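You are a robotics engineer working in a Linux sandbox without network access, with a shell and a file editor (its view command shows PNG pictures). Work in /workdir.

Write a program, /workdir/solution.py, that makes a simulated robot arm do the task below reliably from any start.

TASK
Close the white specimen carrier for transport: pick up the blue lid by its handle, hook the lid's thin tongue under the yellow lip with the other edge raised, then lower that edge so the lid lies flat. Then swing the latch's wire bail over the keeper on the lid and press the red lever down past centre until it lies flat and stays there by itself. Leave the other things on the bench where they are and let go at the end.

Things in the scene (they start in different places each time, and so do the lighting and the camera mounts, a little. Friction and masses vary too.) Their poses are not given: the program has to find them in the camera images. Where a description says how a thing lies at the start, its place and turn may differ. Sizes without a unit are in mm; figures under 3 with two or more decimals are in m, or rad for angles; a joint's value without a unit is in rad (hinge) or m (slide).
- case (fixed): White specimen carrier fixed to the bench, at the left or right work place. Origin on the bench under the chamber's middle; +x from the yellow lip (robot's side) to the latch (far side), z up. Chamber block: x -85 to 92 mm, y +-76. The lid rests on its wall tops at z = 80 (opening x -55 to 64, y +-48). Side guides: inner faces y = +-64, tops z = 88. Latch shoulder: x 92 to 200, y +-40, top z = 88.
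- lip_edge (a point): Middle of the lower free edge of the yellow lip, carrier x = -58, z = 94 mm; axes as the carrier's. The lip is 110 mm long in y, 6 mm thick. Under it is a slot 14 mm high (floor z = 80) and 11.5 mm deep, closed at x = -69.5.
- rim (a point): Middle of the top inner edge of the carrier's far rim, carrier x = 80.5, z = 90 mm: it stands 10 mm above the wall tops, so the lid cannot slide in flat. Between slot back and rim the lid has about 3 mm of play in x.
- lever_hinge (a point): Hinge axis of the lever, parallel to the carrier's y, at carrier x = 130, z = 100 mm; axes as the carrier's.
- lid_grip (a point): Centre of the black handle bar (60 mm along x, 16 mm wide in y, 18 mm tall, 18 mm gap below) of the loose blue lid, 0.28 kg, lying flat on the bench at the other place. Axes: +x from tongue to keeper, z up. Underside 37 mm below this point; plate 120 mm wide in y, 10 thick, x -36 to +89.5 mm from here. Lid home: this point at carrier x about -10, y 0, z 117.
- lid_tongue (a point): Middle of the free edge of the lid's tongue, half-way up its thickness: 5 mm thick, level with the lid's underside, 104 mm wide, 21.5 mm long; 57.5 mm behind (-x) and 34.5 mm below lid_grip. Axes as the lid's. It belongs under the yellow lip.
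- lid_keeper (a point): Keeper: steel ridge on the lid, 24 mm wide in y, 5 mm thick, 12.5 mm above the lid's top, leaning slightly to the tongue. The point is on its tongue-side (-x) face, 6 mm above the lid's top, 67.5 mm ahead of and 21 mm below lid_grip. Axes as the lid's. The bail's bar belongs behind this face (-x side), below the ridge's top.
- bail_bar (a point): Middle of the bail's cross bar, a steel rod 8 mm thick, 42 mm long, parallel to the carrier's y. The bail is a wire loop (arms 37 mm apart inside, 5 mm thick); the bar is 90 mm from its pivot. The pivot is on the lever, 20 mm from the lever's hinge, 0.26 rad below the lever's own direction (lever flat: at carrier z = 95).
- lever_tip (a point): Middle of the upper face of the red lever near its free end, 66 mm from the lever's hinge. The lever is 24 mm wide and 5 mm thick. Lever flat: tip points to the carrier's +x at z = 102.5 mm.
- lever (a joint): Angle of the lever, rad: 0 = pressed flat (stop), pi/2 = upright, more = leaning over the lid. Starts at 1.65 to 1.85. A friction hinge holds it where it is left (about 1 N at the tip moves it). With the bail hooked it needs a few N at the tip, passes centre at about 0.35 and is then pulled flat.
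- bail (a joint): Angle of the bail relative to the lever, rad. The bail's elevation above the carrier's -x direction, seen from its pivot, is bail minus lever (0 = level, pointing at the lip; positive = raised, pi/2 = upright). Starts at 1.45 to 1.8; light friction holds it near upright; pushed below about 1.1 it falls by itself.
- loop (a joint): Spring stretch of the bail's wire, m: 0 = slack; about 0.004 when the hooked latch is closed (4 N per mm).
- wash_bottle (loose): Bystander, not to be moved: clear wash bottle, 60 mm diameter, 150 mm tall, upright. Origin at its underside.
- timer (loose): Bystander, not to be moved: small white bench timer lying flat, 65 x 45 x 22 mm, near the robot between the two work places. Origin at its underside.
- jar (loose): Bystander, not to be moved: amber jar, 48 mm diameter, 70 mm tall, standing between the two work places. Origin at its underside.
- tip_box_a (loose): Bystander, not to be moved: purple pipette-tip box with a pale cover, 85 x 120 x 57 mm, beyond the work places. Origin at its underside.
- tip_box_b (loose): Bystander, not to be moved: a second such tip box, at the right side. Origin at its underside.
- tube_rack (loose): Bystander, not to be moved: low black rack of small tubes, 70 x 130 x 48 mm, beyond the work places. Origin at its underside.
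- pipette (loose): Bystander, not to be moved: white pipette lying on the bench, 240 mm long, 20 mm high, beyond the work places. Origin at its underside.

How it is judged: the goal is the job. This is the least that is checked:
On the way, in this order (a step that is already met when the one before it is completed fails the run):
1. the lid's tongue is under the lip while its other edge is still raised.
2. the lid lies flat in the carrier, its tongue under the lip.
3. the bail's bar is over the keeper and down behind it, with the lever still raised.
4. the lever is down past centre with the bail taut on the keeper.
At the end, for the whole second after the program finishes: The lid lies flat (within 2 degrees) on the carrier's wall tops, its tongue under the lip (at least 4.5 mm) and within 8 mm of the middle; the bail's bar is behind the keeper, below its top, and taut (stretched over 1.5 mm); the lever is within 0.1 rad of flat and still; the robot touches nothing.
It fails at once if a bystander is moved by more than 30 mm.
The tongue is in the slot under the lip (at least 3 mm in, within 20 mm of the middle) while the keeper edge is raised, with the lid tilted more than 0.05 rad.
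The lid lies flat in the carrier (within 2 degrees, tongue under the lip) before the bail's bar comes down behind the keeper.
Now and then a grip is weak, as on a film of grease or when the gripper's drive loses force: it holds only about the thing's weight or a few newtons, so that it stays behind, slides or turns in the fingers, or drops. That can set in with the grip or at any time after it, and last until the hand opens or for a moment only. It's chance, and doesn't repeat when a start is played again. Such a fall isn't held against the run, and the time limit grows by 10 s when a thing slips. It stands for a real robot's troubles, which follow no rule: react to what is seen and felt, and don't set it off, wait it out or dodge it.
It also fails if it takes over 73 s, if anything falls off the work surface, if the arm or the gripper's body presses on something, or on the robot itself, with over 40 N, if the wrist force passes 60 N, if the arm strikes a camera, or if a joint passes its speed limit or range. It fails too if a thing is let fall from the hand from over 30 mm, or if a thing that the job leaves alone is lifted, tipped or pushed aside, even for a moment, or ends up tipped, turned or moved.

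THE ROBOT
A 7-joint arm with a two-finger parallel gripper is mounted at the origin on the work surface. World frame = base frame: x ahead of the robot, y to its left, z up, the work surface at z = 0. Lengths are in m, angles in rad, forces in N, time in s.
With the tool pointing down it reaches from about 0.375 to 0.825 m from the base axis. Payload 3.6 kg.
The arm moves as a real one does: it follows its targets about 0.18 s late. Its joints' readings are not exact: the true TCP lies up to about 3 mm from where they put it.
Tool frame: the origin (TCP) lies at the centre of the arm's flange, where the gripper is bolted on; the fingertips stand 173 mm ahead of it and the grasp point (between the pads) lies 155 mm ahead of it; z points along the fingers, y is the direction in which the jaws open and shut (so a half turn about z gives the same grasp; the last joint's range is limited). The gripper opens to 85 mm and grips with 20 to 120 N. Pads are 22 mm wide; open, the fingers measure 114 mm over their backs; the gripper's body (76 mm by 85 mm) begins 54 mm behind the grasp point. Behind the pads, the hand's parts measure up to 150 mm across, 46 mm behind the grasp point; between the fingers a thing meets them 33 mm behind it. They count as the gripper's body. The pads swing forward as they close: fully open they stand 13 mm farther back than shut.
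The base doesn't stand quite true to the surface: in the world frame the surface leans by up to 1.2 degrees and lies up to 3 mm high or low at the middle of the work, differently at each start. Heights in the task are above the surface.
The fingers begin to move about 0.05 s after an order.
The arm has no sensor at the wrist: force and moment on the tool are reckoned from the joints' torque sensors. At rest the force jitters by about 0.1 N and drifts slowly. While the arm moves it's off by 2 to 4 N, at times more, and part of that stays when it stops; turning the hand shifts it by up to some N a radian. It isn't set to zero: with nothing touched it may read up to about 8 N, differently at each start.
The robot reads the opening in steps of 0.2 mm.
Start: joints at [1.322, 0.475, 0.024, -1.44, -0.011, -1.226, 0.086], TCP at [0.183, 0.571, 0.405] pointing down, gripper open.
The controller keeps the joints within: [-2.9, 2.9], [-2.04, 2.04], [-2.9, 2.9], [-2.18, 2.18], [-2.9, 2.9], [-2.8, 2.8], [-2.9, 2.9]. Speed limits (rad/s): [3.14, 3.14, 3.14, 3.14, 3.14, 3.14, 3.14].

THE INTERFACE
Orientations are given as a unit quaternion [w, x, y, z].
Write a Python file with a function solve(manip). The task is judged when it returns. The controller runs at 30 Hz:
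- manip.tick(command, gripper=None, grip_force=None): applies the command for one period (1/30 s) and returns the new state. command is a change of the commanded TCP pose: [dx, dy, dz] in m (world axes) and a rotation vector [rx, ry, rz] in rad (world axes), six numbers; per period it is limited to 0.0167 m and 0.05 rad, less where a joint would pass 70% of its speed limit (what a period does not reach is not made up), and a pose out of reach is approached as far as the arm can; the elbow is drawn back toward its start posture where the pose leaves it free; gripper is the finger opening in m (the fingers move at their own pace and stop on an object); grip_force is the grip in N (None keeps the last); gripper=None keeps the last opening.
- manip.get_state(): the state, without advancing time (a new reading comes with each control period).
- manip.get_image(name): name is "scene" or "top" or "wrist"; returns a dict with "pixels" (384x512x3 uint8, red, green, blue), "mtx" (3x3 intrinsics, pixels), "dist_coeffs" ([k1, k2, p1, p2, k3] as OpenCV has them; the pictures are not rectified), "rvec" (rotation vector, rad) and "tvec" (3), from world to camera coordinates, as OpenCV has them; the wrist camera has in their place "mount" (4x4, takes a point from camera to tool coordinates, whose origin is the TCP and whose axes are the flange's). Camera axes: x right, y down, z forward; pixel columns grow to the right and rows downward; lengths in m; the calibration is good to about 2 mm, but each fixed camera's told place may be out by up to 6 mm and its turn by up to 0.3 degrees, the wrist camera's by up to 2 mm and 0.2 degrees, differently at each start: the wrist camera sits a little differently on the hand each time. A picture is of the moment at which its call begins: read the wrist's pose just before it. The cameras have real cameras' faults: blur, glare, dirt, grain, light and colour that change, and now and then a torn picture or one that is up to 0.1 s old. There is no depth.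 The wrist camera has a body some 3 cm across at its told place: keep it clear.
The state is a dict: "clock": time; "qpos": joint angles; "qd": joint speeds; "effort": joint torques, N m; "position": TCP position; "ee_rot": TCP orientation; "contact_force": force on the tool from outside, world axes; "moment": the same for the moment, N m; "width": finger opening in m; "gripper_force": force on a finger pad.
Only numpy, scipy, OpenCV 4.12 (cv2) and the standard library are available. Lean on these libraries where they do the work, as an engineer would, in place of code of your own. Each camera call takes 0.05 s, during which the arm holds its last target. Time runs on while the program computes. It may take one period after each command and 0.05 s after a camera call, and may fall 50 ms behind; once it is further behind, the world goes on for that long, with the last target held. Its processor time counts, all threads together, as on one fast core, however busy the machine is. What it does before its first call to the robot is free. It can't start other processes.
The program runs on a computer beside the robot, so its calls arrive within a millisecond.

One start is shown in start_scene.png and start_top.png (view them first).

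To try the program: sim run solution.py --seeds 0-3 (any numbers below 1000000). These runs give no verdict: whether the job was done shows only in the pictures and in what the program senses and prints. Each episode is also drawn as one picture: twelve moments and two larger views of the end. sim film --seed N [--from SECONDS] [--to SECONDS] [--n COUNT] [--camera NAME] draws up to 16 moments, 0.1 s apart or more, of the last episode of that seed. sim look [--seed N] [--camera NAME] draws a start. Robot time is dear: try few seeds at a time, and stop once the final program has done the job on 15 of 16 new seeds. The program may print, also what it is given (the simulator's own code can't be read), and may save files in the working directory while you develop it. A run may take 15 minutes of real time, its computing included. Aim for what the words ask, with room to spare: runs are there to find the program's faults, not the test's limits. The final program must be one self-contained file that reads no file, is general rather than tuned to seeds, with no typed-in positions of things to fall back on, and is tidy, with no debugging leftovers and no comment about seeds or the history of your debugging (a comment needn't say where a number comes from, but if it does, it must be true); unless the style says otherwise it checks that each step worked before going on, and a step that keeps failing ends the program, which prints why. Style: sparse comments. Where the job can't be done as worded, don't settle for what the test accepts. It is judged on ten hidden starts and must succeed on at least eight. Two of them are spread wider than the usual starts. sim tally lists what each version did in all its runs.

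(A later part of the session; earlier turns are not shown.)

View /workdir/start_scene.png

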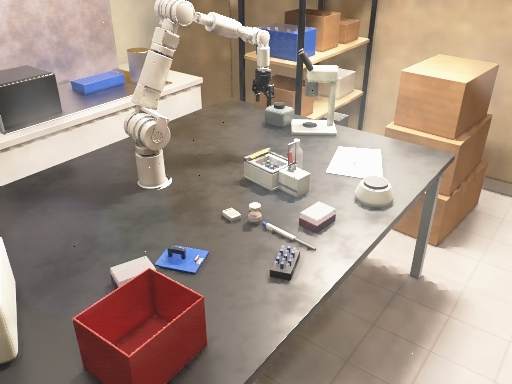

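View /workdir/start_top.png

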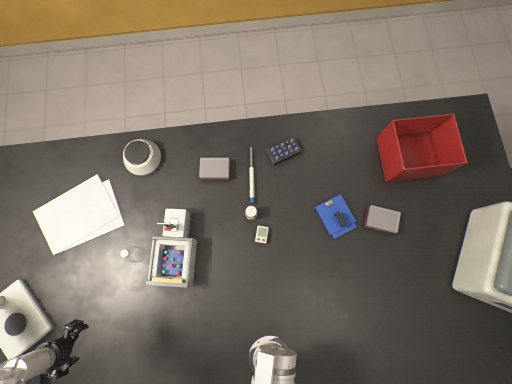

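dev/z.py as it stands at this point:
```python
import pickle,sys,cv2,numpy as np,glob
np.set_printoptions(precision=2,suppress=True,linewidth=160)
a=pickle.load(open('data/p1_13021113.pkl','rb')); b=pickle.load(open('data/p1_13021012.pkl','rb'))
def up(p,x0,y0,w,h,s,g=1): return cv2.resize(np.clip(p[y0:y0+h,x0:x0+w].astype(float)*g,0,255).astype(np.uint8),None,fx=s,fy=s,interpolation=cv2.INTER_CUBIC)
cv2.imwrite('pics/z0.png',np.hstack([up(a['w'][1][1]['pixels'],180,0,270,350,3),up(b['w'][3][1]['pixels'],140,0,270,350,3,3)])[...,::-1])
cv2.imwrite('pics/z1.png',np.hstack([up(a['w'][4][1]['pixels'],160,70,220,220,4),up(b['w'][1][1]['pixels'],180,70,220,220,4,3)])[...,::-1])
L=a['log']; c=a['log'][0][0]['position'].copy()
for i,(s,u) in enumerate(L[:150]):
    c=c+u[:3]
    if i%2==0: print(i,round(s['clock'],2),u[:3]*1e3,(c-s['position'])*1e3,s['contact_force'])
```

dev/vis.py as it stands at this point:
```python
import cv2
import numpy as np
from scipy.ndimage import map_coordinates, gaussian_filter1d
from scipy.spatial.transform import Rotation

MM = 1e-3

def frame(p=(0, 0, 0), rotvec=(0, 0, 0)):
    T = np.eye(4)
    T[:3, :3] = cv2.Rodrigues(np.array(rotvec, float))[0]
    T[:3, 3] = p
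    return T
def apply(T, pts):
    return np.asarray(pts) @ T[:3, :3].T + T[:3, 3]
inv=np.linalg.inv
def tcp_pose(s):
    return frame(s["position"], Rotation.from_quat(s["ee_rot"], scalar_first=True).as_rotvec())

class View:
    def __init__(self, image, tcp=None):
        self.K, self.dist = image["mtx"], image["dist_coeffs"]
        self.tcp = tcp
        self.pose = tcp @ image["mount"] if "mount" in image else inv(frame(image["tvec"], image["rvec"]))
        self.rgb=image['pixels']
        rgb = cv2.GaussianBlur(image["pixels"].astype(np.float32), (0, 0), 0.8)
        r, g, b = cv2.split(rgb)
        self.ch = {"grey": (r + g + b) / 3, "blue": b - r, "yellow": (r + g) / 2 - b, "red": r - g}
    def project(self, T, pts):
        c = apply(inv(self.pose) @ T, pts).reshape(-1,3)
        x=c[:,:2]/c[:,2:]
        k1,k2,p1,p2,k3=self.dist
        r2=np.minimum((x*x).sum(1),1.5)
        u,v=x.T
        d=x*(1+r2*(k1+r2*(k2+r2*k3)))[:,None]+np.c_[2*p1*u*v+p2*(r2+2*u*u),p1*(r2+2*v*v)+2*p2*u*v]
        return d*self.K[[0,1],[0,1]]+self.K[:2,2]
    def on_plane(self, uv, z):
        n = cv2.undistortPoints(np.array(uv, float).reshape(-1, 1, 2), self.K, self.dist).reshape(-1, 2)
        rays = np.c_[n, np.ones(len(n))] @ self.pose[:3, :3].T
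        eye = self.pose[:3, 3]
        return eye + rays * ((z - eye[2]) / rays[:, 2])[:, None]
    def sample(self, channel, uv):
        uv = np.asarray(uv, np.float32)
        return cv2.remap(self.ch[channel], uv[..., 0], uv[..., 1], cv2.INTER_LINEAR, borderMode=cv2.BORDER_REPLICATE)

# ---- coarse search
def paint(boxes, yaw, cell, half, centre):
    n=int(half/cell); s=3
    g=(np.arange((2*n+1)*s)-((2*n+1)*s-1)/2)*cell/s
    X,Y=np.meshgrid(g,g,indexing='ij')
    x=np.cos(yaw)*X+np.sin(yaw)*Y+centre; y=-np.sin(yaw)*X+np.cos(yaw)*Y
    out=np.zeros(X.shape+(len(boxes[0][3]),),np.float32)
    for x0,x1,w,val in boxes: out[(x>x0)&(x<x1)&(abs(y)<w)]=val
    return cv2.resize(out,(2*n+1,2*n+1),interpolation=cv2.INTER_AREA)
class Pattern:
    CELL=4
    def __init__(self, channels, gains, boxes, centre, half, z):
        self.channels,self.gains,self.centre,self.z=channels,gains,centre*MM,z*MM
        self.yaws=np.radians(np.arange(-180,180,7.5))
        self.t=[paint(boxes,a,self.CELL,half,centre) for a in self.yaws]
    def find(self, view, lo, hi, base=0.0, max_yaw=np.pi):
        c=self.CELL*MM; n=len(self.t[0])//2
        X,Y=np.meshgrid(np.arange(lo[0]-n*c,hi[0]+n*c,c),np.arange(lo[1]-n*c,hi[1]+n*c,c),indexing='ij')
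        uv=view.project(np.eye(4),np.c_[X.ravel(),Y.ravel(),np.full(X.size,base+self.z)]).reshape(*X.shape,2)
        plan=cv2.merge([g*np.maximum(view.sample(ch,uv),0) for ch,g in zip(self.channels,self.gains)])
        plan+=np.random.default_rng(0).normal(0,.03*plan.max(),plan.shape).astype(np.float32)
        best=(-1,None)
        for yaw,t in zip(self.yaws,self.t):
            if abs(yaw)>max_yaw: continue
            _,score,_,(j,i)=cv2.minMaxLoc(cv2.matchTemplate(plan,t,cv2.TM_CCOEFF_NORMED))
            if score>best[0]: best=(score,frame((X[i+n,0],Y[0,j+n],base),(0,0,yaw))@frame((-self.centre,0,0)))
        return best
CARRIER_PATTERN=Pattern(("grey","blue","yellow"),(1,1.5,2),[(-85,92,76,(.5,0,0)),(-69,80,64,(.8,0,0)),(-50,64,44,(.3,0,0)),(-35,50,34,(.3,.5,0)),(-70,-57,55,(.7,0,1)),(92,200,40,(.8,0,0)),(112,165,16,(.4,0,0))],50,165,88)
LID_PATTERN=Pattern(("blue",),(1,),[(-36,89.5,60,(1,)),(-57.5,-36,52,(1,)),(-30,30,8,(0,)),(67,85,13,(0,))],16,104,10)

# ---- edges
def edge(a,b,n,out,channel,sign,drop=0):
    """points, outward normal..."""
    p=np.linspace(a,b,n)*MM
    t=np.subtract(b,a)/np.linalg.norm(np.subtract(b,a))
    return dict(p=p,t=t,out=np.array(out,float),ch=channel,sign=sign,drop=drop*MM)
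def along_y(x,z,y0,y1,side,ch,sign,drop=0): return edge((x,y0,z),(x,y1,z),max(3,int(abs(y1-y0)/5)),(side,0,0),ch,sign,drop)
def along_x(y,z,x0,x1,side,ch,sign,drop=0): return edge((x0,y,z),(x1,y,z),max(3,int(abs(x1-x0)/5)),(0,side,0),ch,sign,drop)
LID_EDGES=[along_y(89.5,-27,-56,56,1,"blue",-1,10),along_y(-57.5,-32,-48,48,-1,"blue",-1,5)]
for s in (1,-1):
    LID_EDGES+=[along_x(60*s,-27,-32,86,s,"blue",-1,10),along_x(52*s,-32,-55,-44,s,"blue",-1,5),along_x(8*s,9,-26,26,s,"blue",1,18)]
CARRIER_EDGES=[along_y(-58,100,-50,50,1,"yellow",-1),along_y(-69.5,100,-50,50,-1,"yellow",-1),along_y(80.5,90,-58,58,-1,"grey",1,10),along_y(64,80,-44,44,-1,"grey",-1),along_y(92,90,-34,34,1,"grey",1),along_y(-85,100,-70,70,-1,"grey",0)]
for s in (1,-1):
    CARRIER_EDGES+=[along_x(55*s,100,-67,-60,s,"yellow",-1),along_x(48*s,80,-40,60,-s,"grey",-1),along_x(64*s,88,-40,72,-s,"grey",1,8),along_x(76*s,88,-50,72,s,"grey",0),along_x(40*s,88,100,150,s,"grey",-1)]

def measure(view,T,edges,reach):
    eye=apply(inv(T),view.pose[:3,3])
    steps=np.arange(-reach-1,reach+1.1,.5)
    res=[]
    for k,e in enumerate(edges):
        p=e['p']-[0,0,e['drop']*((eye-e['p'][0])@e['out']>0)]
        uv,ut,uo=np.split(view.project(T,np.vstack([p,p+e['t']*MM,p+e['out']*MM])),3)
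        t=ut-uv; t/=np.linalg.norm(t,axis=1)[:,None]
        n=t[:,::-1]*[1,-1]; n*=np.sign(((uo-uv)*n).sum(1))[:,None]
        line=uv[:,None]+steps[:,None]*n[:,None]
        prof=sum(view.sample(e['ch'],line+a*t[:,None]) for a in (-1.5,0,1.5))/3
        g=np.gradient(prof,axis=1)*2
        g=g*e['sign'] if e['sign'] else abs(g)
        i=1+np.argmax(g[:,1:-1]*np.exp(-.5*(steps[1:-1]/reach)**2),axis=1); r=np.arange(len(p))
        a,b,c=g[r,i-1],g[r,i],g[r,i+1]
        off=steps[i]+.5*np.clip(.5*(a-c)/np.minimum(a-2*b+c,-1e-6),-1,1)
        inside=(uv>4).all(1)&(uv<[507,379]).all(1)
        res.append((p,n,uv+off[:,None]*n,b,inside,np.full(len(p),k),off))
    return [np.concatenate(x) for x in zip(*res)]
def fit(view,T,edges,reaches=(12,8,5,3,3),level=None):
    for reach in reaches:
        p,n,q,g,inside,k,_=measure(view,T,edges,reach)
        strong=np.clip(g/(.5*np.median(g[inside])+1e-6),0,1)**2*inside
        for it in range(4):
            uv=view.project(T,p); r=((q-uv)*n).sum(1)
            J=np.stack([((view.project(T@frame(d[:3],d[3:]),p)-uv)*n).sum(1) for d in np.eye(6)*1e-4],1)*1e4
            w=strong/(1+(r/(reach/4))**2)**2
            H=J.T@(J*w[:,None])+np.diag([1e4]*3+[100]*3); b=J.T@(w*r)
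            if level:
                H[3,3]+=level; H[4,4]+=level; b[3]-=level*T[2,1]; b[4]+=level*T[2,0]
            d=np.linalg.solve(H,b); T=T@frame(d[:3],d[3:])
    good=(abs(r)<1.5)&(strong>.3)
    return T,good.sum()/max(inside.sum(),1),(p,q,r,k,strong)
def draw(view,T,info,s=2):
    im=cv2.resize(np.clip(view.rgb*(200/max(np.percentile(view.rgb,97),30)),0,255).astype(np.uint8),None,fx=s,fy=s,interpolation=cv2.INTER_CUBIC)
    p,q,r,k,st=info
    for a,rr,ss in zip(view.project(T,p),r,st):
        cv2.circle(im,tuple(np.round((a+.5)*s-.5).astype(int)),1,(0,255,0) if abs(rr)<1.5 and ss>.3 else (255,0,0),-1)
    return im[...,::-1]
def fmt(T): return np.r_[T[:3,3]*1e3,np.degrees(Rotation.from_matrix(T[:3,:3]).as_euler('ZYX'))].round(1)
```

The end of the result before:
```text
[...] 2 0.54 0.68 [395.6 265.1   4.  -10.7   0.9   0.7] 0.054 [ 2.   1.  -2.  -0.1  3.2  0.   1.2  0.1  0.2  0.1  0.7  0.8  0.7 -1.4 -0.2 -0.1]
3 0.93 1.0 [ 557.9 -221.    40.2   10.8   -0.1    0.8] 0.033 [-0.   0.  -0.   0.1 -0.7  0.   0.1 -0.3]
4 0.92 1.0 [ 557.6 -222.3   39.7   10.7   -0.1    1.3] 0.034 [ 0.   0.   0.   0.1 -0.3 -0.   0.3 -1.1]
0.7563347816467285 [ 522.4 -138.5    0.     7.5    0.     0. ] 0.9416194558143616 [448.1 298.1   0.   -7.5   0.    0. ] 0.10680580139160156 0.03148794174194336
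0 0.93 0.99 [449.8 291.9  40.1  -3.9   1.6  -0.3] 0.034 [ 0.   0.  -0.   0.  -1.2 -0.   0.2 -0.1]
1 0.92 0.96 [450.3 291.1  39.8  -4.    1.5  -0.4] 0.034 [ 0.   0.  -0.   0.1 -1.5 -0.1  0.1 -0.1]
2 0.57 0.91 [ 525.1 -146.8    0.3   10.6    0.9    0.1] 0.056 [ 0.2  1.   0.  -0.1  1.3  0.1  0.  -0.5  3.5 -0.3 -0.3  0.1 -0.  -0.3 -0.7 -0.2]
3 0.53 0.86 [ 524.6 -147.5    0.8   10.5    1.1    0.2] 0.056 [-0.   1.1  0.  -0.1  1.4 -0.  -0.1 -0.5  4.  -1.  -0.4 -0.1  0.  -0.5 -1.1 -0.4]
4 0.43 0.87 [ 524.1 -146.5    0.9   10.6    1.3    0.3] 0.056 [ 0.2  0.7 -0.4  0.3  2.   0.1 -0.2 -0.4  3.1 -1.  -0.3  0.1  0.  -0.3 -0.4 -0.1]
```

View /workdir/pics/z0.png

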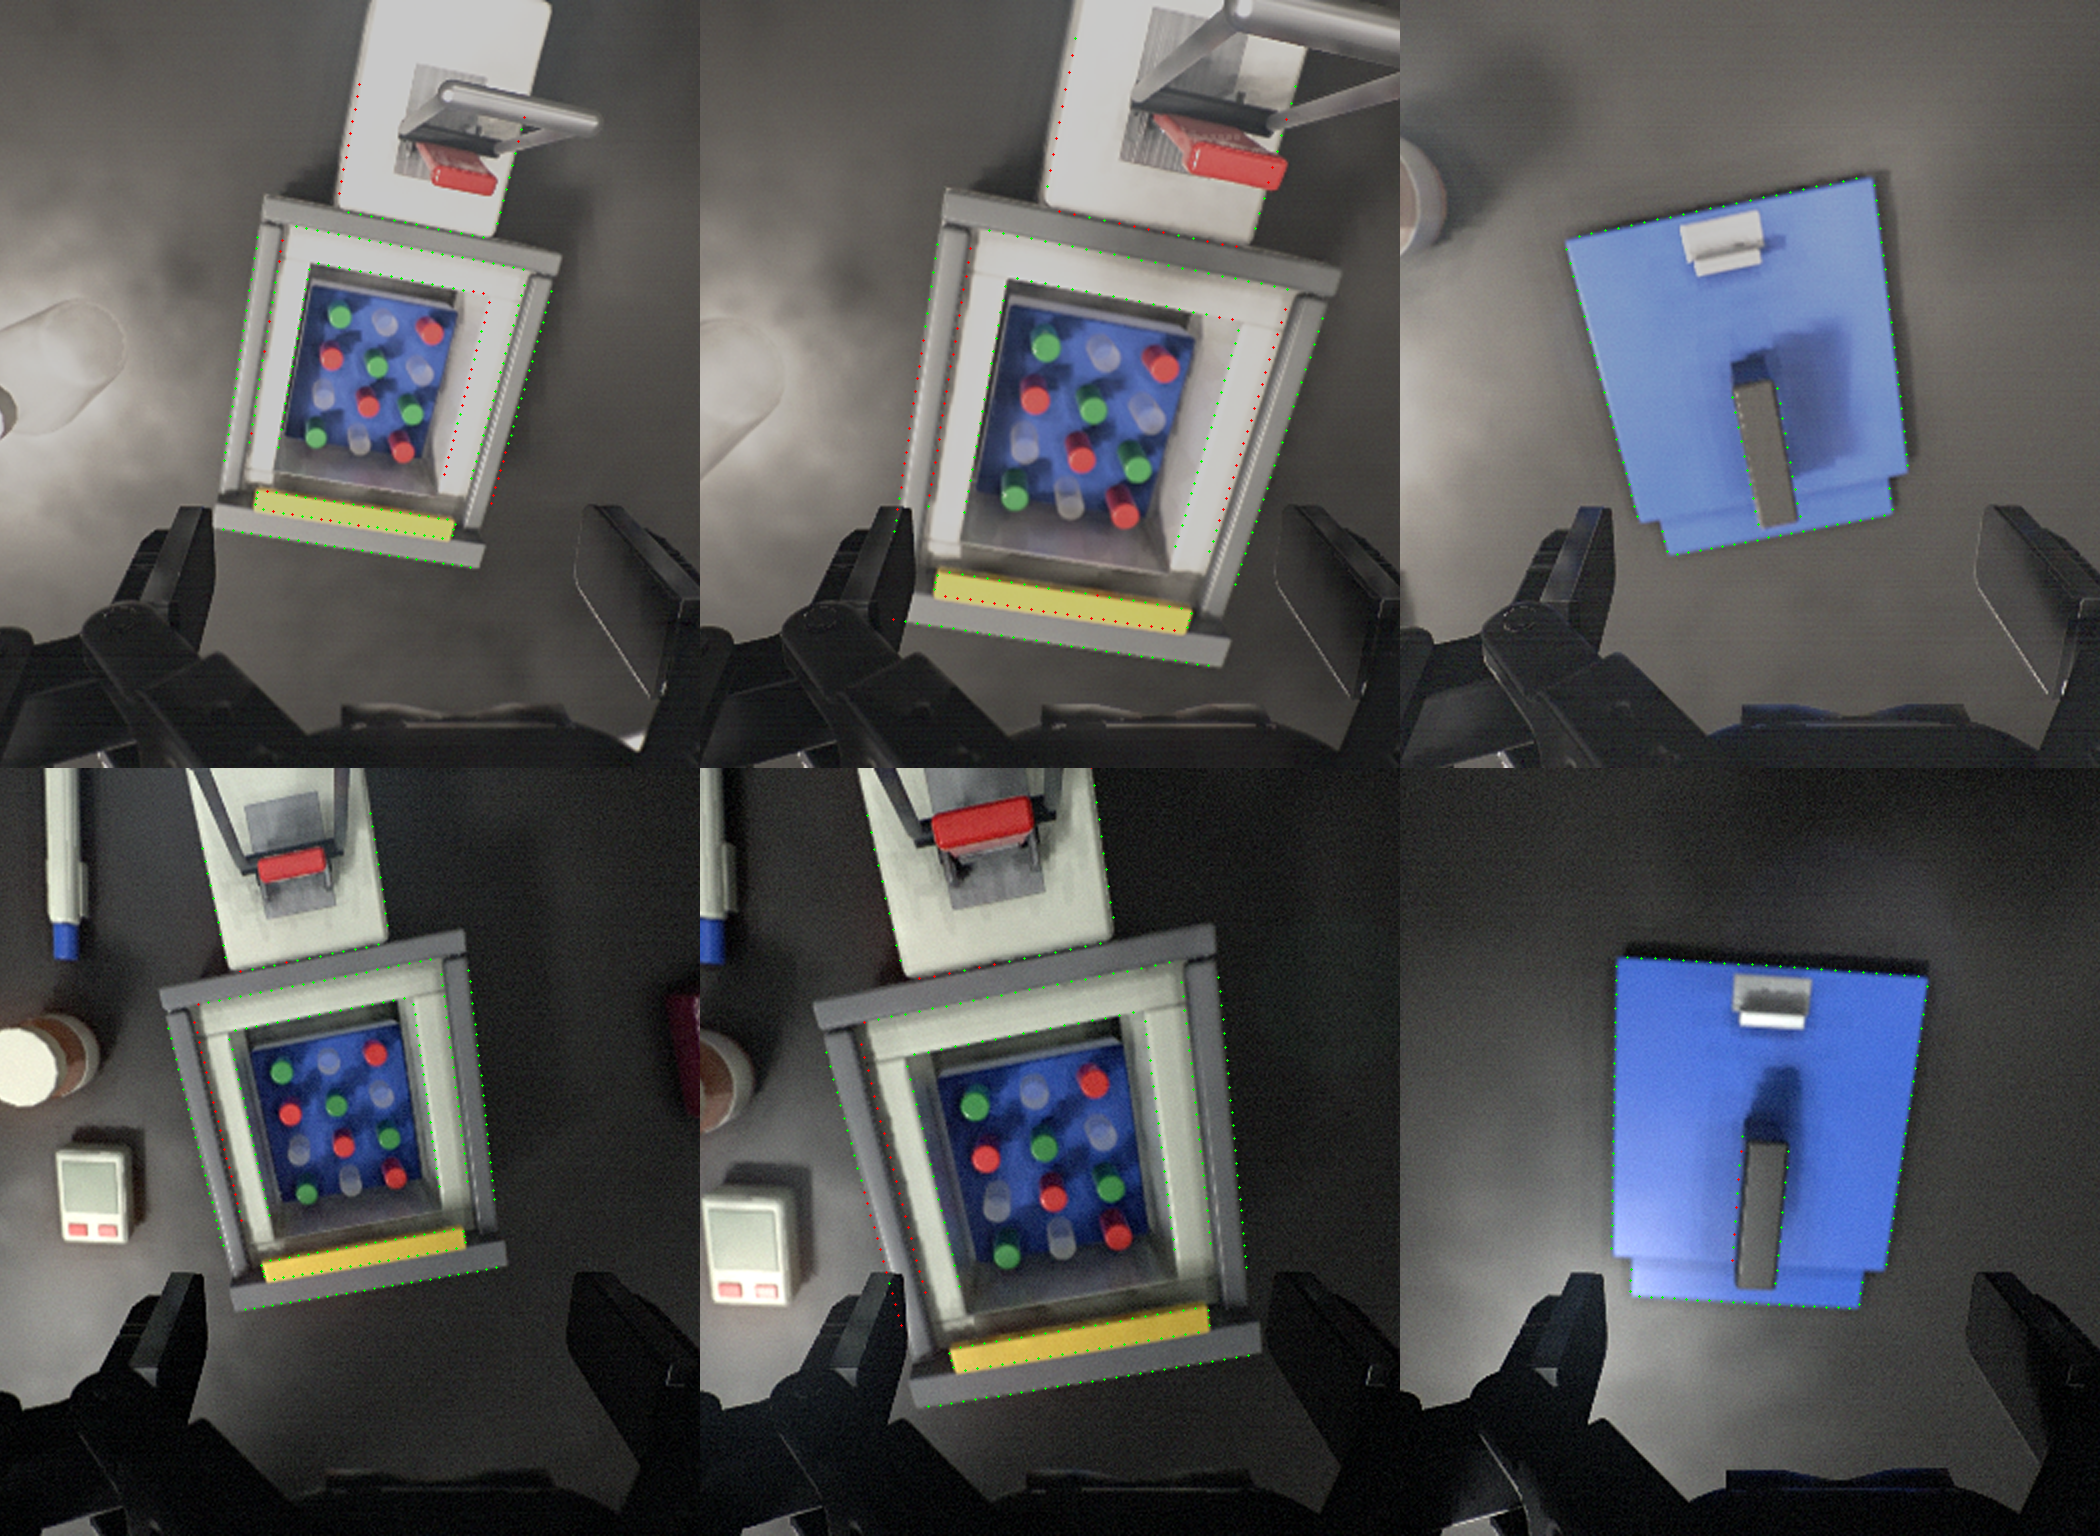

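```bash
cd /workdir; sed -i 's/along_x(64\*s,88,-40,72,-s,"grey",1,8),//; s/along_y(92,90,-34,34,1,"grey",1),//; s/along_y(-69.5,100/along_y(-70,100/' dev/vis.py
(cat dev/vis.py; cat <<'E'
import pickle,time
class Arm:
    def __init__(s,m):
        s.m=m; s.st=m.get_state(); s.cmd=tcp_pose(s.st); s.log=[]; s.tag=''; s.ims=[]
    def step(s,T,**k):
        d=np.r_[T[:3,3]-s.cmd[:3,3],cv2.Rodrigues(T[:3,:3]@s.cmd[:3,:3].T)[0].ravel()]
        s.st=s.m.tick(d,**k); s.cmd=T; s.log.append((s.tag,T,s.st))
    def hold(s,t,**k):
        for i in range(int(t*30)): s.step(s.cmd,**k)
    def move(s,T,v=.4,t=.5):
        A=s.cmd; dp=T[:3,3]-A[:3,3]; dr=cv2.Rodrigues(T[:3,:3]@A[:3,:3].T)[0].ravel()
        n=int(30*max(t,1.57*np.linalg.norm(dp)/v,1.57*np.linalg.norm(dr)/1.2))
        for u in (1-np.cos(np.linspace(0,np.pi,n+1)[1:]))/2:
            B=frame((0,0,0),dr*u)@A; B[:3,3]=A[:3,3]+dp*u; s.step(B)
    def look(s):
        st=s.m.get_state(); im=s.m.get_image('wrist'); s.ims.append((s.tag,st,im)); return View(im,tcp_pose(st))
def hand(x,y,z,pitch=0): return frame(np.array([x,y,z])*MM,(0,pitch,0))@frame((0,0,0),(np.pi,0,0))@frame((0,0,-.155))
def solve(m):
    a=Arm(m); top=View(m.get_image('top'))
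    sc,C=CARRIER_PATTERN.find(top,(.3,-.5),(.8,.5),max_yaw=1.3); sl,L=LID_PATTERN.find(top,(.3,-.5),(.8,.5))
    a.tag='survey'; a.move(C@hand(-25,-18,230,-.1)); a.hold(1.5); v=a.look()
    sc,T=CARRIER_PATTERN.find(v,C[:2,3],C[:2,3]+.1,max_yaw=1.3); C,q,_=fit(v,T,CARRIER_EDGES,level=1e4); print(fmt(C),q)
    for h in (hand(-30,-18,215,-.2),hand(-30,-18,230,0)):
        a.move(C@h); a.hold(.7); v=a.look(); T,q,_=fit(v,C,CARRIER_EDGES,level=1e4); print(fmt(T),q)
    a.tag='lid'; a.move(L@hand(0,0,230)); a.move(L@hand(-10,0,130));a.hold(.6); v=a.look()
    sc,T=LID_PATTERN.find(v,L[:2,3]-.05,L[:2,3]+.05); L,q,_=fit(v,T@frame((0,0,.037)),LID_EDGES); print(fmt(L),q)
    a.hold(.04,gripper=.05); a.tag='down'; a.move(L@hand(10,0,0),t=1.); a.hold(1.); a.look()
    a.tag='close'; a.hold(1,gripper=0,grip_force=100); v=a.look()
    a.tag='lift'; a.move(L@hand(10,0,30),t=.8); a.hold(1.5); v=a.look()
    G,q,_=fit(v,v.tcp@inv(hand(10,0,0)),LID_EDGES); print(fmt(inv(G)@v.tcp@frame((0,0,.155),(np.pi,0,0))),q)
    a.tag='slowx'; a.move(L@hand(-10,0,30),t=1.2); a.hold(1.2)
    a.tag='tilt'; a.move(L@hand(-10,0,30,-.2),t=1.2); a.hold(1.2); a.look()
    a.tag='untilt'; a.move(L@hand(-10,0,8),t=1.2); a.hold(.8)
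    a.tag='press'; f0=a.st['contact_force']
    for i in range(70):
        T=a.cmd.copy(); T[2,3]-=.0003; a.step(T)
        if a.st['contact_force'][2]-f0[2]>15: break
    a.tag='presshold'; 
    for i in range(30):
        a.hold(.04)
        if a.st['contact_force'][2]-f0[2]>35: break
    a.tag='up'; a.move(L@hand(0,0,150)); a.move(C@hand(10,0,160,-.2)); a.hold(1); a.look()
    pickle.dump(dict(log=a.log,ims=a.ims,C=C,L=L),open('/workdir/data/p2_%d.pkl'%(time.time()*1000%1e8),'wb'))
E
) > dev/p2.py; sim run dev/p2.py --seeds 2
cat > dev/z.py <<'E'
import sys; sys.path.insert(0,'dev')
from vis import *
import pickle,glob
np.set_printoptions(precision=1,suppress=True,linewidth=160)
d=pickle.load(open(sorted(glob.glob('data/p2*'))[-1],'rb'))
g=[i[2]['pixels'] for i in d['ims']]; g+=[g[0]*0]*(9-len(g))
cv2.imwrite('pics/z0.png',np.vstack([np.hstack(g[i:i+3]) for i in (0,3,6)])[...,::-1])
for i,(tag,T,s) in enumerate(d['log']):
    if i%4==0 and tag!='lid' and tag!='up' and i>50:
        M=tcp_pose(s); p=apply(T,(0,0,.155)); print(tag,round(s['clock'],2),p*1e3,(apply(M,(0,0,.155))-p)*1e3,1e3*cv2.Rodrigues(M[:3,:3]@T[:3,:3].T)[0].ravel(),s['contact_force'],round(s['width']*1e3,1),round(s['gripper_force']))
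E
python3 dev/z.py
```

View /workdir/pics/z0.png

```text
seed 2: ran (28.42 s, 0.12 s of it while the program computed)
  peaks (forces smoothed over 0.04 s; joint_speed as a share of its limit): {'wrist_N': 33.45, 'joint_speed': 0.26}
  printed:
    [ 5.379e+02  2.565e+02  1.000e+00 -9.300e+00  5.000e-01  4.000e-01] 0.9144144144144144
    [ 5.386e+02  2.561e+02  1.200e+00 -9.300e+00  2.000e-01  6.000e-01] 0.8954545454545455
    [ 5.379e+02  2.572e+02  1.500e+00 -9.100e+00  4.000e-01  6.000e-01] 0.9615384615384616
    [ 4.591e+02 -2.333e+02  3.290e+01 -2.040e+01  6.000e-01  4.000e-01] 1.0
    [11.5 -0.6  3.5  0.2  0.4  0.2] 0.6460176991150443
seed 2 drawn, picture: /workdir/pics/film_4_2.png
1 run
survey 1.94 [523.  236.2 230. ] [-12.7   5.9   5.6] [-7.   2.9 39.7] [-1.3 -1.3 -2.2] 85.4 0
survey 2.08 [523.3 235.9 230. ] [-2.8 -2.2  5.2] [-4.6 -2.   3.6] [-1.5 -2.2 -3.4] 85.4 0
survey 2.21 [523.3 235.9 230. ] [-0.1 -2.2  4.4] [-3.6 -3.1 -3.4] [-2.7 -1.2 -1.4] 85.4 0
survey 2.34 [523.3 235.9 230. ] [ 0.8 -1.   3.5] [-4.8 -3.3 -2.4] [-2.9 -0.9 -0.9] 85.4 0
survey 2.48 [523.3 235.9 230. ] [1.1 1.2 2.7] [-5.9 -3.4  1.1] [-1.5 -1.8 -4.4] 85.4 0
survey 2.61 [523.3 235.9 230. ] [0.7 3.8 3.3] [-4.7 -4.8  5.6] [-1.9 -0.4 -2.7] 85.4 0
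survey 2.74 [523.3 235.9 230. ] [1.  1.4 3.6] [-5.  -5.   2.1] [ 0.4 -1.4 -0.9] 85.4 0
survey 2.88 [523.3 235.9 230. ] [1.2 0.1 3.8] [-4.7 -5.  -0.1] [-1.1 -0.8 -2.6] 85.4 0
survey 3.01 [523.3 235.9 230. ] [ 1.4 -0.7  3.9] [-4.6 -5.  -1.3] [-0.9 -1.  -3.6] 85.4 0
survey 3.14 [523.3 235.9 230. ] [ 1.4 -0.9  4. ] [-4.6 -5.  -1.8] [-0.7 -1.5 -3.3] 85.4 0
survey 3.27 [523.3 235.9 230. ] [ 1.4 -1.   3.9] [-4.6 -4.9 -1.8] [-0.7 -1.6 -3. ] 85.4 0
survey 3.41 [523.3 235.9 230. ] [ 1.3 -1.   3.9] [-4.6 -4.9 -1.8] [-0.1 -1.3 -2.8] 85.4 0
survey 3.59 [522.6 236.2 229.4] [ 2.  -1.2  4.6] [-4.3 -1.  -0.4] [ 0.3 -2.1 -2.3] 85.4 0
survey 3.73 [517.8 238.  225.1] [ 6.5 -3.5  8. ] [-2.8 20.9  5.7] [-0.9 -1.6 -2.2] 85.4 0
survey 3.86 [511.2 240.3 219.5] [11.  -8.3 10.1] [-1.9 36.9  3.9] [ 0.2 -2.7 -1. ] 85.4 0
survey 3.99 [507.4 241.7 216.3] [ 8.3 -5.7  8.5] [-2.4 28.5  4. ] [-0.5 -1.5 -1.8] 85.4 0
survey 4.12 [507.2 241.8 216.1] [ 2.5 -0.1  5.3] [-3.   7.4  4.3] [-1.9 -1.3 -0.8] 85.4 0
survey 4.26 [507.2 241.8 216.1] [ 1.7 -1.   4.4] [-4.3 -1.8 -0.9] [-1.2 -1.2 -0.9] 85.4 0
survey 4.39 [507.2 241.8 216.1] [ 1.6 -1.7  4.3] [-5.2 -4.7 -2.9] [ 1.7 -1.1 -0.5] 85.4 0
survey 4.53 [507.2 241.8 216.1] [ 1.1 -0.5  4.1] [-4.8 -4.9 -1.1] [ 0.9  0.5 -0.9] 85.4 0
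survey 4.66 [507.2 241.8 216.1] [ 1.1 -0.6  4. ] [-4.8 -4.9 -1.2] [ 0.8  0.4 -0.5] 85.4 0
survey 4.84 [507.2 241.7 216.6] [ 1.2 -0.8  3.5] [ -6.  -13.3  -1.8] [ 1.4  0.3 -0.7] 85.4 0
survey 4.97 [507.3 241.7 220.6] [-0.5 -2.1 -0.9] [-16.8 -60.1  -1. ] [-1.3 -1.1 -3.1] 85.4 0
survey 5.11 [507.3 241.7 226.8] [ 0.  -2.  -1.6] [-20.7 -98.   -0.8] [-0.7 -1.5 -2.3] 85.4 0
survey 5.24 [507.3 241.6 230.9] [ 0.6 -2.4 -0.5] [-18.3 -79.6  -0.7] [-2.9 -0.9 -2. ] 85.4 0
survey 5.38 [507.3 241.6 231.1] [ 2.  -4.5  3.4] [ -9.7 -33.2  -3.5] [-3.1  0.4 -1.7] 85.4 0
survey 5.51 [507.3 241.6 231.1] [ 2.5 -5.6  4.7] [ -6.1 -13.9  -6.8] [-2.3 -1.  -2.6] 85.4 0
survey 5.64 [507.3 241.6 231.1] [ 1.  -1.6  4.4] [-4.8 -7.6 -0.1] [-1.2 -0.6 -1.4] 85.4 0
survey 5.78 [507.3 241.6 231.1] [-0.5  2.2  4. ] [-3.3 -4.9  5.4] [-1.5 -1.6 -0.8] 85.4 0
survey 5.91 [507.3 241.6 231.1] [0.5 1.2 3.8] [-3.2 -5.2  2.3] [-2.1 -0.4 -1. ] 85.4 0
down 9.21 [ 460.3 -230.3  125.8] [ 0.5 -0.8  6.7] [-5.6 -1.7 -2.8] [-1.3 -1.9 -2.5] 70.8 0
down 9.34 [ 461.4 -231.2  113.9] [ 0.3 -0.4 16.9] [-7.8 -6.2 -6.3] [-0.6 -0.8 -1.2] 51.6 0
down 9.47 [ 462.9 -232.4   96.4] [-0.2  0.1 24.9] [-9.  -7.4 -8.9] [-1.9 -1.1 -1.7] 50.0 0
down 9.61 [ 464.7 -233.8   76.3] [-0.8  0.1 29. ] [-10.2  -6.   -9.3] [-0.6 -0.2 -0.6] 50.0 0
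down 9.74 [ 466.3 -235.1   57.1] [-1.   0.3 28.9] [-9.7 -5.1 -9.7] [-0.9 -0.9 -3.3] 50.0 0
down 9.88 [ 467.7 -236.2   42.1] [-0.7  0.1 24.8] [-8.6 -4.5 -8.7] [-1.6 -1.4 -5.6] 50.0 0
down 10.01 [ 468.4 -236.8   33.9] [-0.1 -0.3 17.2] [-7.5 -3.9 -6.2] [-2.  -0.7 -1.3] 50.0 0
down 10.14 [ 468.5 -236.8   32.8] [ 0.6 -0.8  8.5] [-6.1 -3.5 -3.4] [-1.1 -1.4 -3.9] 50.0 0
down 10.28 [ 468.5 -236.8   32.8] [ 1.1 -0.7  5. ] [-5.  -4.2 -2.9] [-1.4 -1.3 -3.4] 50.0 0
down 10.41 [ 468.5 -236.8   32.8] [ 1.3 -0.9  4.2] [-5.2 -4.4 -1.6] [-1.4 -1.5 -2.4] 50.0 0
down 10.54 [ 468.5 -236.8   32.8] [ 1.2 -0.9  4. ] [-5.5 -4.1 -1.3] [-1.7 -2.  -2.8] 50.0 0
down 10.68 [ 468.5 -236.8   32.8] [ 1.1 -1.   3.7] [-5.5 -3.6 -1.2] [-0.8 -1.2 -2.5] 50.0 0
down 10.81 [ 468.5 -236.8   32.8] [ 1.  -1.   3.5] [-5.4 -3.2 -1.2] [-0.5 -1.6 -2.6] 50.0 0
down 10.94 [ 468.5 -236.8   32.8] [ 0.9 -1.   3.3] [-5.4 -2.7 -1.2] [-0.8 -2.5 -3.2] 50.0 0
down 11.07 [ 468.5 -236.8   32.8] [ 0.8 -1.   3.1] [-5.3 -2.3 -1.2] [-0.3 -2.6 -2.7] 50.0 0
close 11.26 [ 468.5 -236.8   32.8] [ 0.7 -1.   2.9] [-5.1 -1.8 -1.2] [-0.6 -2.3 -2.1] 39.2 0
close 11.39 [ 468.5 -236.8   32.8] [ 0.7 -0.9  2.7] [-5.1 -1.7 -1.2] [-1.2 -2.5 -1.8] 19.2 0
close 11.53 [ 468.5 -236.8   32.8] [ 0.9 -1.2  3. ] [-5.4 -2.4 -1.3] [-2.  -3.6 -0.6] 14.2 98
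close 11.66 [ 468.5 -236.8   32.8] [ 0.9 -1.1  3.1] [-5.5 -2.8 -1.4] [-1.8 -3.3 -2.2] 14.2 98
close 11.79 [ 468.5 -236.8   32.8] [ 0.9 -1.   3.3] [-5.4 -3.  -1.4] [-0.9 -3.  -3.3] 14.2 97
close 11.93 [ 468.5 -236.8   32.8] [ 0.9 -0.9  3.4] [-5.4 -3.  -1.2] [-1.1 -2.9 -4. ] 14.2 98
close 12.06 [ 468.5 -236.8   32.8] [ 1.  -0.9  3.6] [-5.5 -3.3 -1.2] [-0.5 -3.1 -4.4] 14.2 98
lift 12.24 [ 468.5 -236.8   33.3] [ 1.  -1.   3.2] [-5.6 -3.5 -1.2] [-0.5 -2.5 -4.9] 14.2 98
lift 12.38 [ 468.5 -236.9   37.2] [ 1.3 -1.1 -0.1] [-6.1 -4.5 -1.3] [-0.4 -1.9 -4.4] 14.2 98
lift 12.51 [ 468.5 -237.    44. ] [ 0.6 -0.9 -4. ] [-5.9 -3.8 -1.3] [ 0.  -1.7 -5.7] 14.2 98
lift 12.64 [ 468.6 -237.    51.7] [-1.1 -0.1 -6.5] [-4.2 -0.  -1.4] [-2.6 -2.2 -4.3] 14.2 98
lift 12.78 [ 468.6 -237.1   58.4] [-0.2 -0.4 -5.6] [-4.7 -1.4 -1.2] [-1.6  0.9 -4.9] 14.2 98
lift 12.91 [ 468.7 -237.2   62.3] [ 0.5 -0.7 -2.5] [-5.2 -2.8 -1.2] [-1.3 -2.4 -5.5] 14.2 98
lift 13.04 [ 468.7 -237.2   62.8] [ 0.8 -1.   1.6] [-5.7 -3.3 -1.3] [-0.3 -0.4 -6.7] 14.2 98
lift 13.18 [ 468.7 -237.2   62.8] [ 0.9 -1.   3.2] [-5.7 -3.3 -1.3] [-1.9 -1.8 -4.5] 14.2 98
lift 13.31 [ 468.7 -237.2   62.8] [ 0.9 -1.   3.6] [-5.6 -3.3 -1.3] [-2.2 -1.4 -4.8] 14.2 98
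lift 13.44 [ 468.7 -237.2   62.8] [ 1.  -1.1  3.7] [-5.7 -3.4 -1.3] [-2.3 -2.1 -4.7] 14.2 98
lift 13.57 [ 468.7 -237.2   62.8] [ 1.2 -1.1  3.8] [-5.8 -3.7 -1.2] [-2.6 -1.8 -4.8] 14.2 98
lift 13.71 [ 468.7 -237.2   62.8] [ 1.3 -1.2  3.9] [-5.8 -3.9 -1.2] [-1.9 -1.5 -5.1] 14.2 98
lift 13.84 [ 468.7 -237.2   62.8] [ 1.4 -1.2  4. ] [-5.9 -4.  -1.2] [-1.1 -1.7 -5.5] 14.2 98
lift 13.97 [ 468.7 -237.2   62.8] [ 1.5 -1.2  4.1] [-5.9 -4.2 -1.2] [-1.1 -1.5 -5.9] 14.2 98
lift 14.11 [ 468.7 -237.2   62.8] [ 1.6 -1.3  4.1] [-6.  -4.3 -1.2] [-1.  -1.2 -5.9] 14.2 98
lift 14.24 [ 468.7 -237.2   62.8] [ 1.7 -1.3  4.2] [-6.  -4.4 -1.2] [-0.7 -1.1 -5.9] 14.2 98
lift 14.38 [ 468.7 -237.2   62.8] [ 1.8 -1.4  4.2] [-6.1 -4.5 -1.2] [-0.8 -1.2 -5.6] 14.2 98
slowx 14.56 [ 468.6 -237.1   62.8] [ 1.8 -1.4  4.2] [-6.1 -4.5 -1.2] [-0.6 -0.5 -5.4] 14.2 98
slowx 14.69 [ 467.8 -236.8   62.8] [ 2.1 -1.4  4. ] [-5.7 -3.7 -1.2] [-0.2 -0.5 -5.6] 14.2 98
slowx 14.82 [ 465.9 -236.1   62.9] [ 3.2 -1.9  3.9] [-5.8 -3.7 -1.2] [-1.2 -1.6 -5.8] 14.2 98
slowx 14.96 [ 463.3 -235.1   62.9] [ 4.2 -2.2  3.8] [-5.7 -3.7 -1.4] [-0.6 -0.3 -5.3] 14.2 98
slowx 15.09 [ 460.1 -234.    62.9] [ 5.  -2.5  3.8] [-5.7 -3.7 -1.6] [-3.2  0.8 -4.7] 14.2 98
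slowx 15.22 [ 456.9 -232.8   63. ] [ 5.3 -2.6  3.7] [-5.6 -3.6 -0.8] [-1.5 -0.9 -4.4] 14.2 98
slowx 15.36 [ 453.9 -231.7   63. ] [ 5.1 -2.8  3.8] [-5.8 -3.5 -0.5] [-0.6  0.2 -4.7] 14.2 98
slowx 15.49 [ 451.6 -230.8   63. ] [ 4.2 -2.8  3.8] [-6.  -3.5 -1.3] [-1.   0.5 -1.8] 14.2 98
slowx 15.62 [ 450.3 -230.3   63. ] [ 3.2 -2.2  3.8] [-5.9 -3.6 -1.3] [-2.  -0.1 -4.2] 14.2 98
slowx 15.76 [ 449.9 -230.2   63. ] [ 2.  -1.6  3.8] [-5.8 -3.5 -1.2] [-2.  -0.8 -5. ] 14.2 98
slowx 15.89 [ 449.9 -230.2   63. ] [ 1.3 -1.2  3.8] [-5.8 -3.6 -1.1] [-2.   0.5 -4.4] 14.2 98
slowx 16.02 [ 449.9 -230.2   63. ] [ 1.2 -1.1  3.8] [-5.8 -3.6 -1.1] [-2.4  0.3 -3.6] 14.2 98
slowx 16.16 [ 449.9 -230.2   63. ] [ 1.1 -1.1  3.8] [-5.8 -3.6 -1.1] [-2.3  0.5 -3.5] 14.2 98
slowx 16.29 [ 449.9 -230.2   63. ] [ 1.1 -1.1  3.8] [-5.8 -3.6 -1.1] [-1.9  0.2 -3.7] 14.2 98
slowx 16.43 [ 449.9 -230.2   63. ] [ 1.1 -1.1  3.9] [-5.8 -3.6 -1.1] [-1.7  0.4 -3.7] 14.2 98
slowx 16.56 [ 449.9 -230.2   63. ] [ 1.  -1.1  3.9] [-5.8 -3.7 -1.4] [-1.5  0.5 -3.6] 14.2 98
slowx 16.69 [ 449.9 -230.2   63. ] [ 1.  -1.1  3.9] [-5.8 -3.6 -1.6] [-1.5  0.1 -3.8] 14.2 98
slowx 16.82 [ 449.9 -230.2   63. ] [ 1.  -1.1  3.9] [-5.8 -3.6 -1.9] [-2.   0.1 -4. ] 14.2 98
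tilt 16.96 [ 449.9 -230.2   63. ] [ 1.2 -0.7  3.8] [-5.3 -3.4 -1.4] [-1.8 -0.6 -3.7] 14.2 98
tilt 17.09 [ 449.9 -230.2   62.9] [ 1.3 -0.6  3.9] [-2.5  3.9 -1.1] [-1.7 -0.8 -4.5] 14.2 98
tilt 17.23 [ 450.  -230.2   62.7] [ 1.3 -0.8  4.1] [ 1.4 15.9 -0.7] [-2.  -0.6 -5.1] 14.2 98
tilt 17.36 [ 450.  -230.2   62.4] [ 1.4 -0.9  4.1] [ 5.2 27.   0.9] [-2.3 -0.7 -4.1] 14.2 98
tilt 17.49 [ 450.  -230.2   62.3] [ 1.2 -1.2  4. ] [ 8.7 34.3 -0.6] [-0.3 -2.2 -6.3] 14.2 98
tilt 17.62 [ 450.  -230.2   62.3] [ 0.9 -1.7  3.8] [10.  37.5 -1.9] [ 0.  -1.9 -5.2] 14.2 98
tilt 17.76 [ 450.  -230.2   62.5] [ 0.8 -1.7  3.7] [ 9.4 35.7 -2.2] [-1.3 -0.5 -3.9] 14.2 98
tilt 17.89 [ 450.  -230.2   62.8] [ 0.8 -1.7  3.6] [ 7.1 29.2 -2.5] [-1.9 -0.6 -5.5] 14.2 98
tilt 18.02 [ 449.9 -230.2   63. ] [ 0.8 -1.7  3.7] [ 3.1 18.5 -2.7] [-0.5 -1.9 -4.3] 14.2 98
tilt 18.16 [ 449.9 -230.2   63. ] [ 0.9 -1.4  3.9] [-1.8  5.7 -2.6] [-0.4 -0.7 -3.6] 14.2 98
tilt 18.29 [ 449.9 -230.2   63. ] [ 1.  -1.2  4. ] [-4.4 -1.2 -2.2] [-0.5  0.3 -2.7] 14.2 98
tilt 18.43 [ 449.9 -230.2   63. ] [ 1.1 -1.1  4. ] [-5.2 -3.2 -2. ] [-1.5  0.7 -2.8] 14.2 98
tilt 18.56 [ 449.9 -230.2   63. ] [ 1.1 -1.1  4. ] [-5.4 -3.7 -1.9] [-1.5  0.7 -3.2] 14.2 98
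tilt 18.69 [ 449.9 -230.2   63. ] [ 1.  -1.   4.1] [-5.5 -3.8 -1.9] [-1.2  0.3 -3. ] 14.2 98
tilt 18.82 [ 449.9 -230.2   63. ] [ 0.9 -1.   4.1] [-5.5 -3.9 -2. ] [-1.3  0.8 -3.3] 14.2 98
tilt 18.96 [ 449.9 -230.2   63. ] [ 0.8 -1.   4.1] [-5.5 -4.  -2. ] [-1.4  1.4 -3.2] 14.2 98
tilt 19.09 [ 449.9 -230.2   63. ] [ 0.7 -0.9  4.2] [-5.5 -4.1 -2.1] [-1.7  1.1 -3.6] 14.2 98
tilt 19.23 [ 449.9 -230.2   63. ] [ 0.6 -0.9  4.2] [-5.6 -4.1 -2.1] [-1.6  1.5 -3.6] 14.2 98
untilt 19.41 [ 449.9 -230.2   63. ] [ 0.5 -0.9  4.3] [-5.8 -4.6 -2.1] [-1.4  1.1 -4. ] 14.2 98
untilt 19.54 [ 449.9 -230.2   61.9] [ 0.9 -1.   5.8] [ -8.9 -13.1  -2.1] [-2.2  1.3 -4.8] 14.2 98
untilt 19.68 [ 450.  -230.2   59.4] [ 1.2 -1.   7.4] [-12.9 -25.2  -2.2] [-2.8  0.2 -5.1] 14.2 98
untilt 19.81 [ 450.  -230.1   56.1] [ 1.2 -0.9  8.3] [-16.2 -35.5  -3.1] [-1.3 -0.3 -4.8] 14.2 98
untilt 19.94 [ 449.9 -230.1   52.2] [ 1.2 -1.   8.8] [-19.3 -42.4  -2.6] [ 0.2  0.9 -5. ] 14.2 98
untilt 20.07 [ 449.9 -230.1   48.5] [ 1.2 -1.1  8.7] [-20.6 -45.1  -2.3] [-3.  -1.9 -5.5] 14.2 98
untilt 20.21 [ 449.8 -230.    45.2] [ 1.1 -1.3  8.3] [-20.5 -42.9  -2.1] [-1.9 -0.5 -5. ] 14.2 98
untilt 20.34 [ 449.8 -230.    42.8] [ 1.1 -1.2  7.4] [-18.6 -36.1  -1.4] [-1.4 -1.3 -5. ] 14.2 98
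untilt 20.48 [ 449.8 -230.    41.4] [ 1.4 -0.8  6.1] [-14.3 -25.7  -0.6] [ 0.1 -1.1 -4.5] 14.2 98
untilt 20.61 [ 449.8 -229.9   41. ] [ 1.3 -0.9  4.7] [ -9.4 -12.9  -0.7] [-1.3 -0.7 -4.9] 14.2 98
untilt 20.74 [ 449.8 -229.9   41. ] [ 1.1 -1.   4.1] [-6.8 -6.1 -1. ] [-2.  -1.3 -4.8] 14.2 98
untilt 20.88 [ 449.8 -229.9   41. ] [ 1.1 -1.1  3.9] [-6.  -4.2 -1.2] [-1.5 -1.3 -5. ] 14.2 98
untilt 21.01 [ 449.8 -229.9   41. ] [ 1.1 -1.1  3.9] [-5.8 -3.8 -1.3] [-1.5 -0.8 -4.8] 14.2 98
untilt 21.14 [ 449.8 -229.9   41. ] [ 1.1 -1.1  3.9] [-5.8 -3.7 -1.3] [-1.4 -0.4 -5.1] 14.2 98
untilt 21.27 [ 449.8 -229.9   41. ] [ 1.2 -1.1  3.8] [-5.8 -3.7 -1.3] [-1.8 -0.5 -5. ] 14.2 98
press 21.41 [ 449.8 -229.9   40.7] [ 1.2 -1.2  4.1] [-5.8 -3.6 -1.2] [-1.5 -0.7 -5.3] 14.2 98
press 21.54 [ 449.8 -229.9   39.5] [ 1.3 -1.1  5.3] [-5.7 -3.6 -1.2] [-1.4 -0.3 -5. ] 14.2 98
press 21.68 [ 449.8 -229.9   38.3] [ 1.5 -1.2  5.7] [-5.7 -3.7 -1.2] [-0.9 -0.8 -3.9] 14.2 98
press 21.81 [ 449.8 -229.9   37.1] [ 2.1 -1.4  5.9] [-6.2 -4.8 -1.1] [-1.2 -1.  -4.2] 14.2 98
press 21.94 [ 449.8 -229.9   35.9] [ 2.5 -1.6  6. ] [-6.6 -5.8 -1.1] [-0.5 -3.4 -4.3] 14.2 98
press 22.07 [ 449.8 -229.9   34.7] [ 1.8 -1.4  5.7] [-6.2 -4.7 -1.2] [ 0.2 -3.  -5.6] 14.2 98
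press 22.21 [ 449.8 -229.9   33.5] [ 1.5 -1.2  5.5] [-6.  -4.2 -1.2] [-1.   0.1 -3.7] 14.2 98
press 22.34 [ 449.8 -229.9   32.3] [ 1.3 -1.2  5.5] [-5.9 -3.9 -1.2] [-0.7 -1.1 -4.1] 14.2 98
press 22.48 [ 449.8 -229.9   31.1] [ 1.2 -1.1  5.4] [-5.8 -3.8 -1.2] [-2.  -3.2 -4.6] 14.2 98
press 22.61 [ 449.8 -229.9   29.9] [ 1.2 -1.3  5.9] [-5.9 -3.7 -1.2] [-4.3 -2.3  3.9] 14.2 99
presshold 22.74 [ 449.8 -229.9   29.3] [ 1.2 -1.3  6.4] [-5.9 -3.8 -1.2] [-6.5 -0.1 18.8] 14.2 101
presshold 22.88 [ 449.8 -229.9   29.3] [ 1.2 -1.3  6.3] [-6.1 -4.  -1.1] [-7.8  1.6 23.7] 14.2 102
presshold 23.01 [ 449.8 -229.9   29.3] [ 1.2 -1.3  6.3] [-6.2 -4.  -1.1] [-8.2  1.9 25.7] 14.2 102
presshold 23.14 [ 449.8 -229.9   29.3] [ 1.2 -1.3  6.3] [-6.2 -4.  -1.1] [-8.5  1.9 27. ] 14.2 102
presshold 23.27 [ 449.8 -229.9   29.3] [ 1.2 -1.3  6.3] [-6.2 -3.9 -1.1] [-8.8  2.1 27.9] 14.2 102
presshold 23.41 [ 449.8 -229.9   29.3] [ 1.2 -1.3  6.3] [-6.2 -3.9 -1. ] [-8.9  2.5 28.8] 14.2 102
presshold 23.54 [ 449.8 -229.9   29.3] [ 1.2 -1.3  6.3] [-6.2 -3.8 -1. ] [-9.3  2.4 29.9] 14.2 102
```

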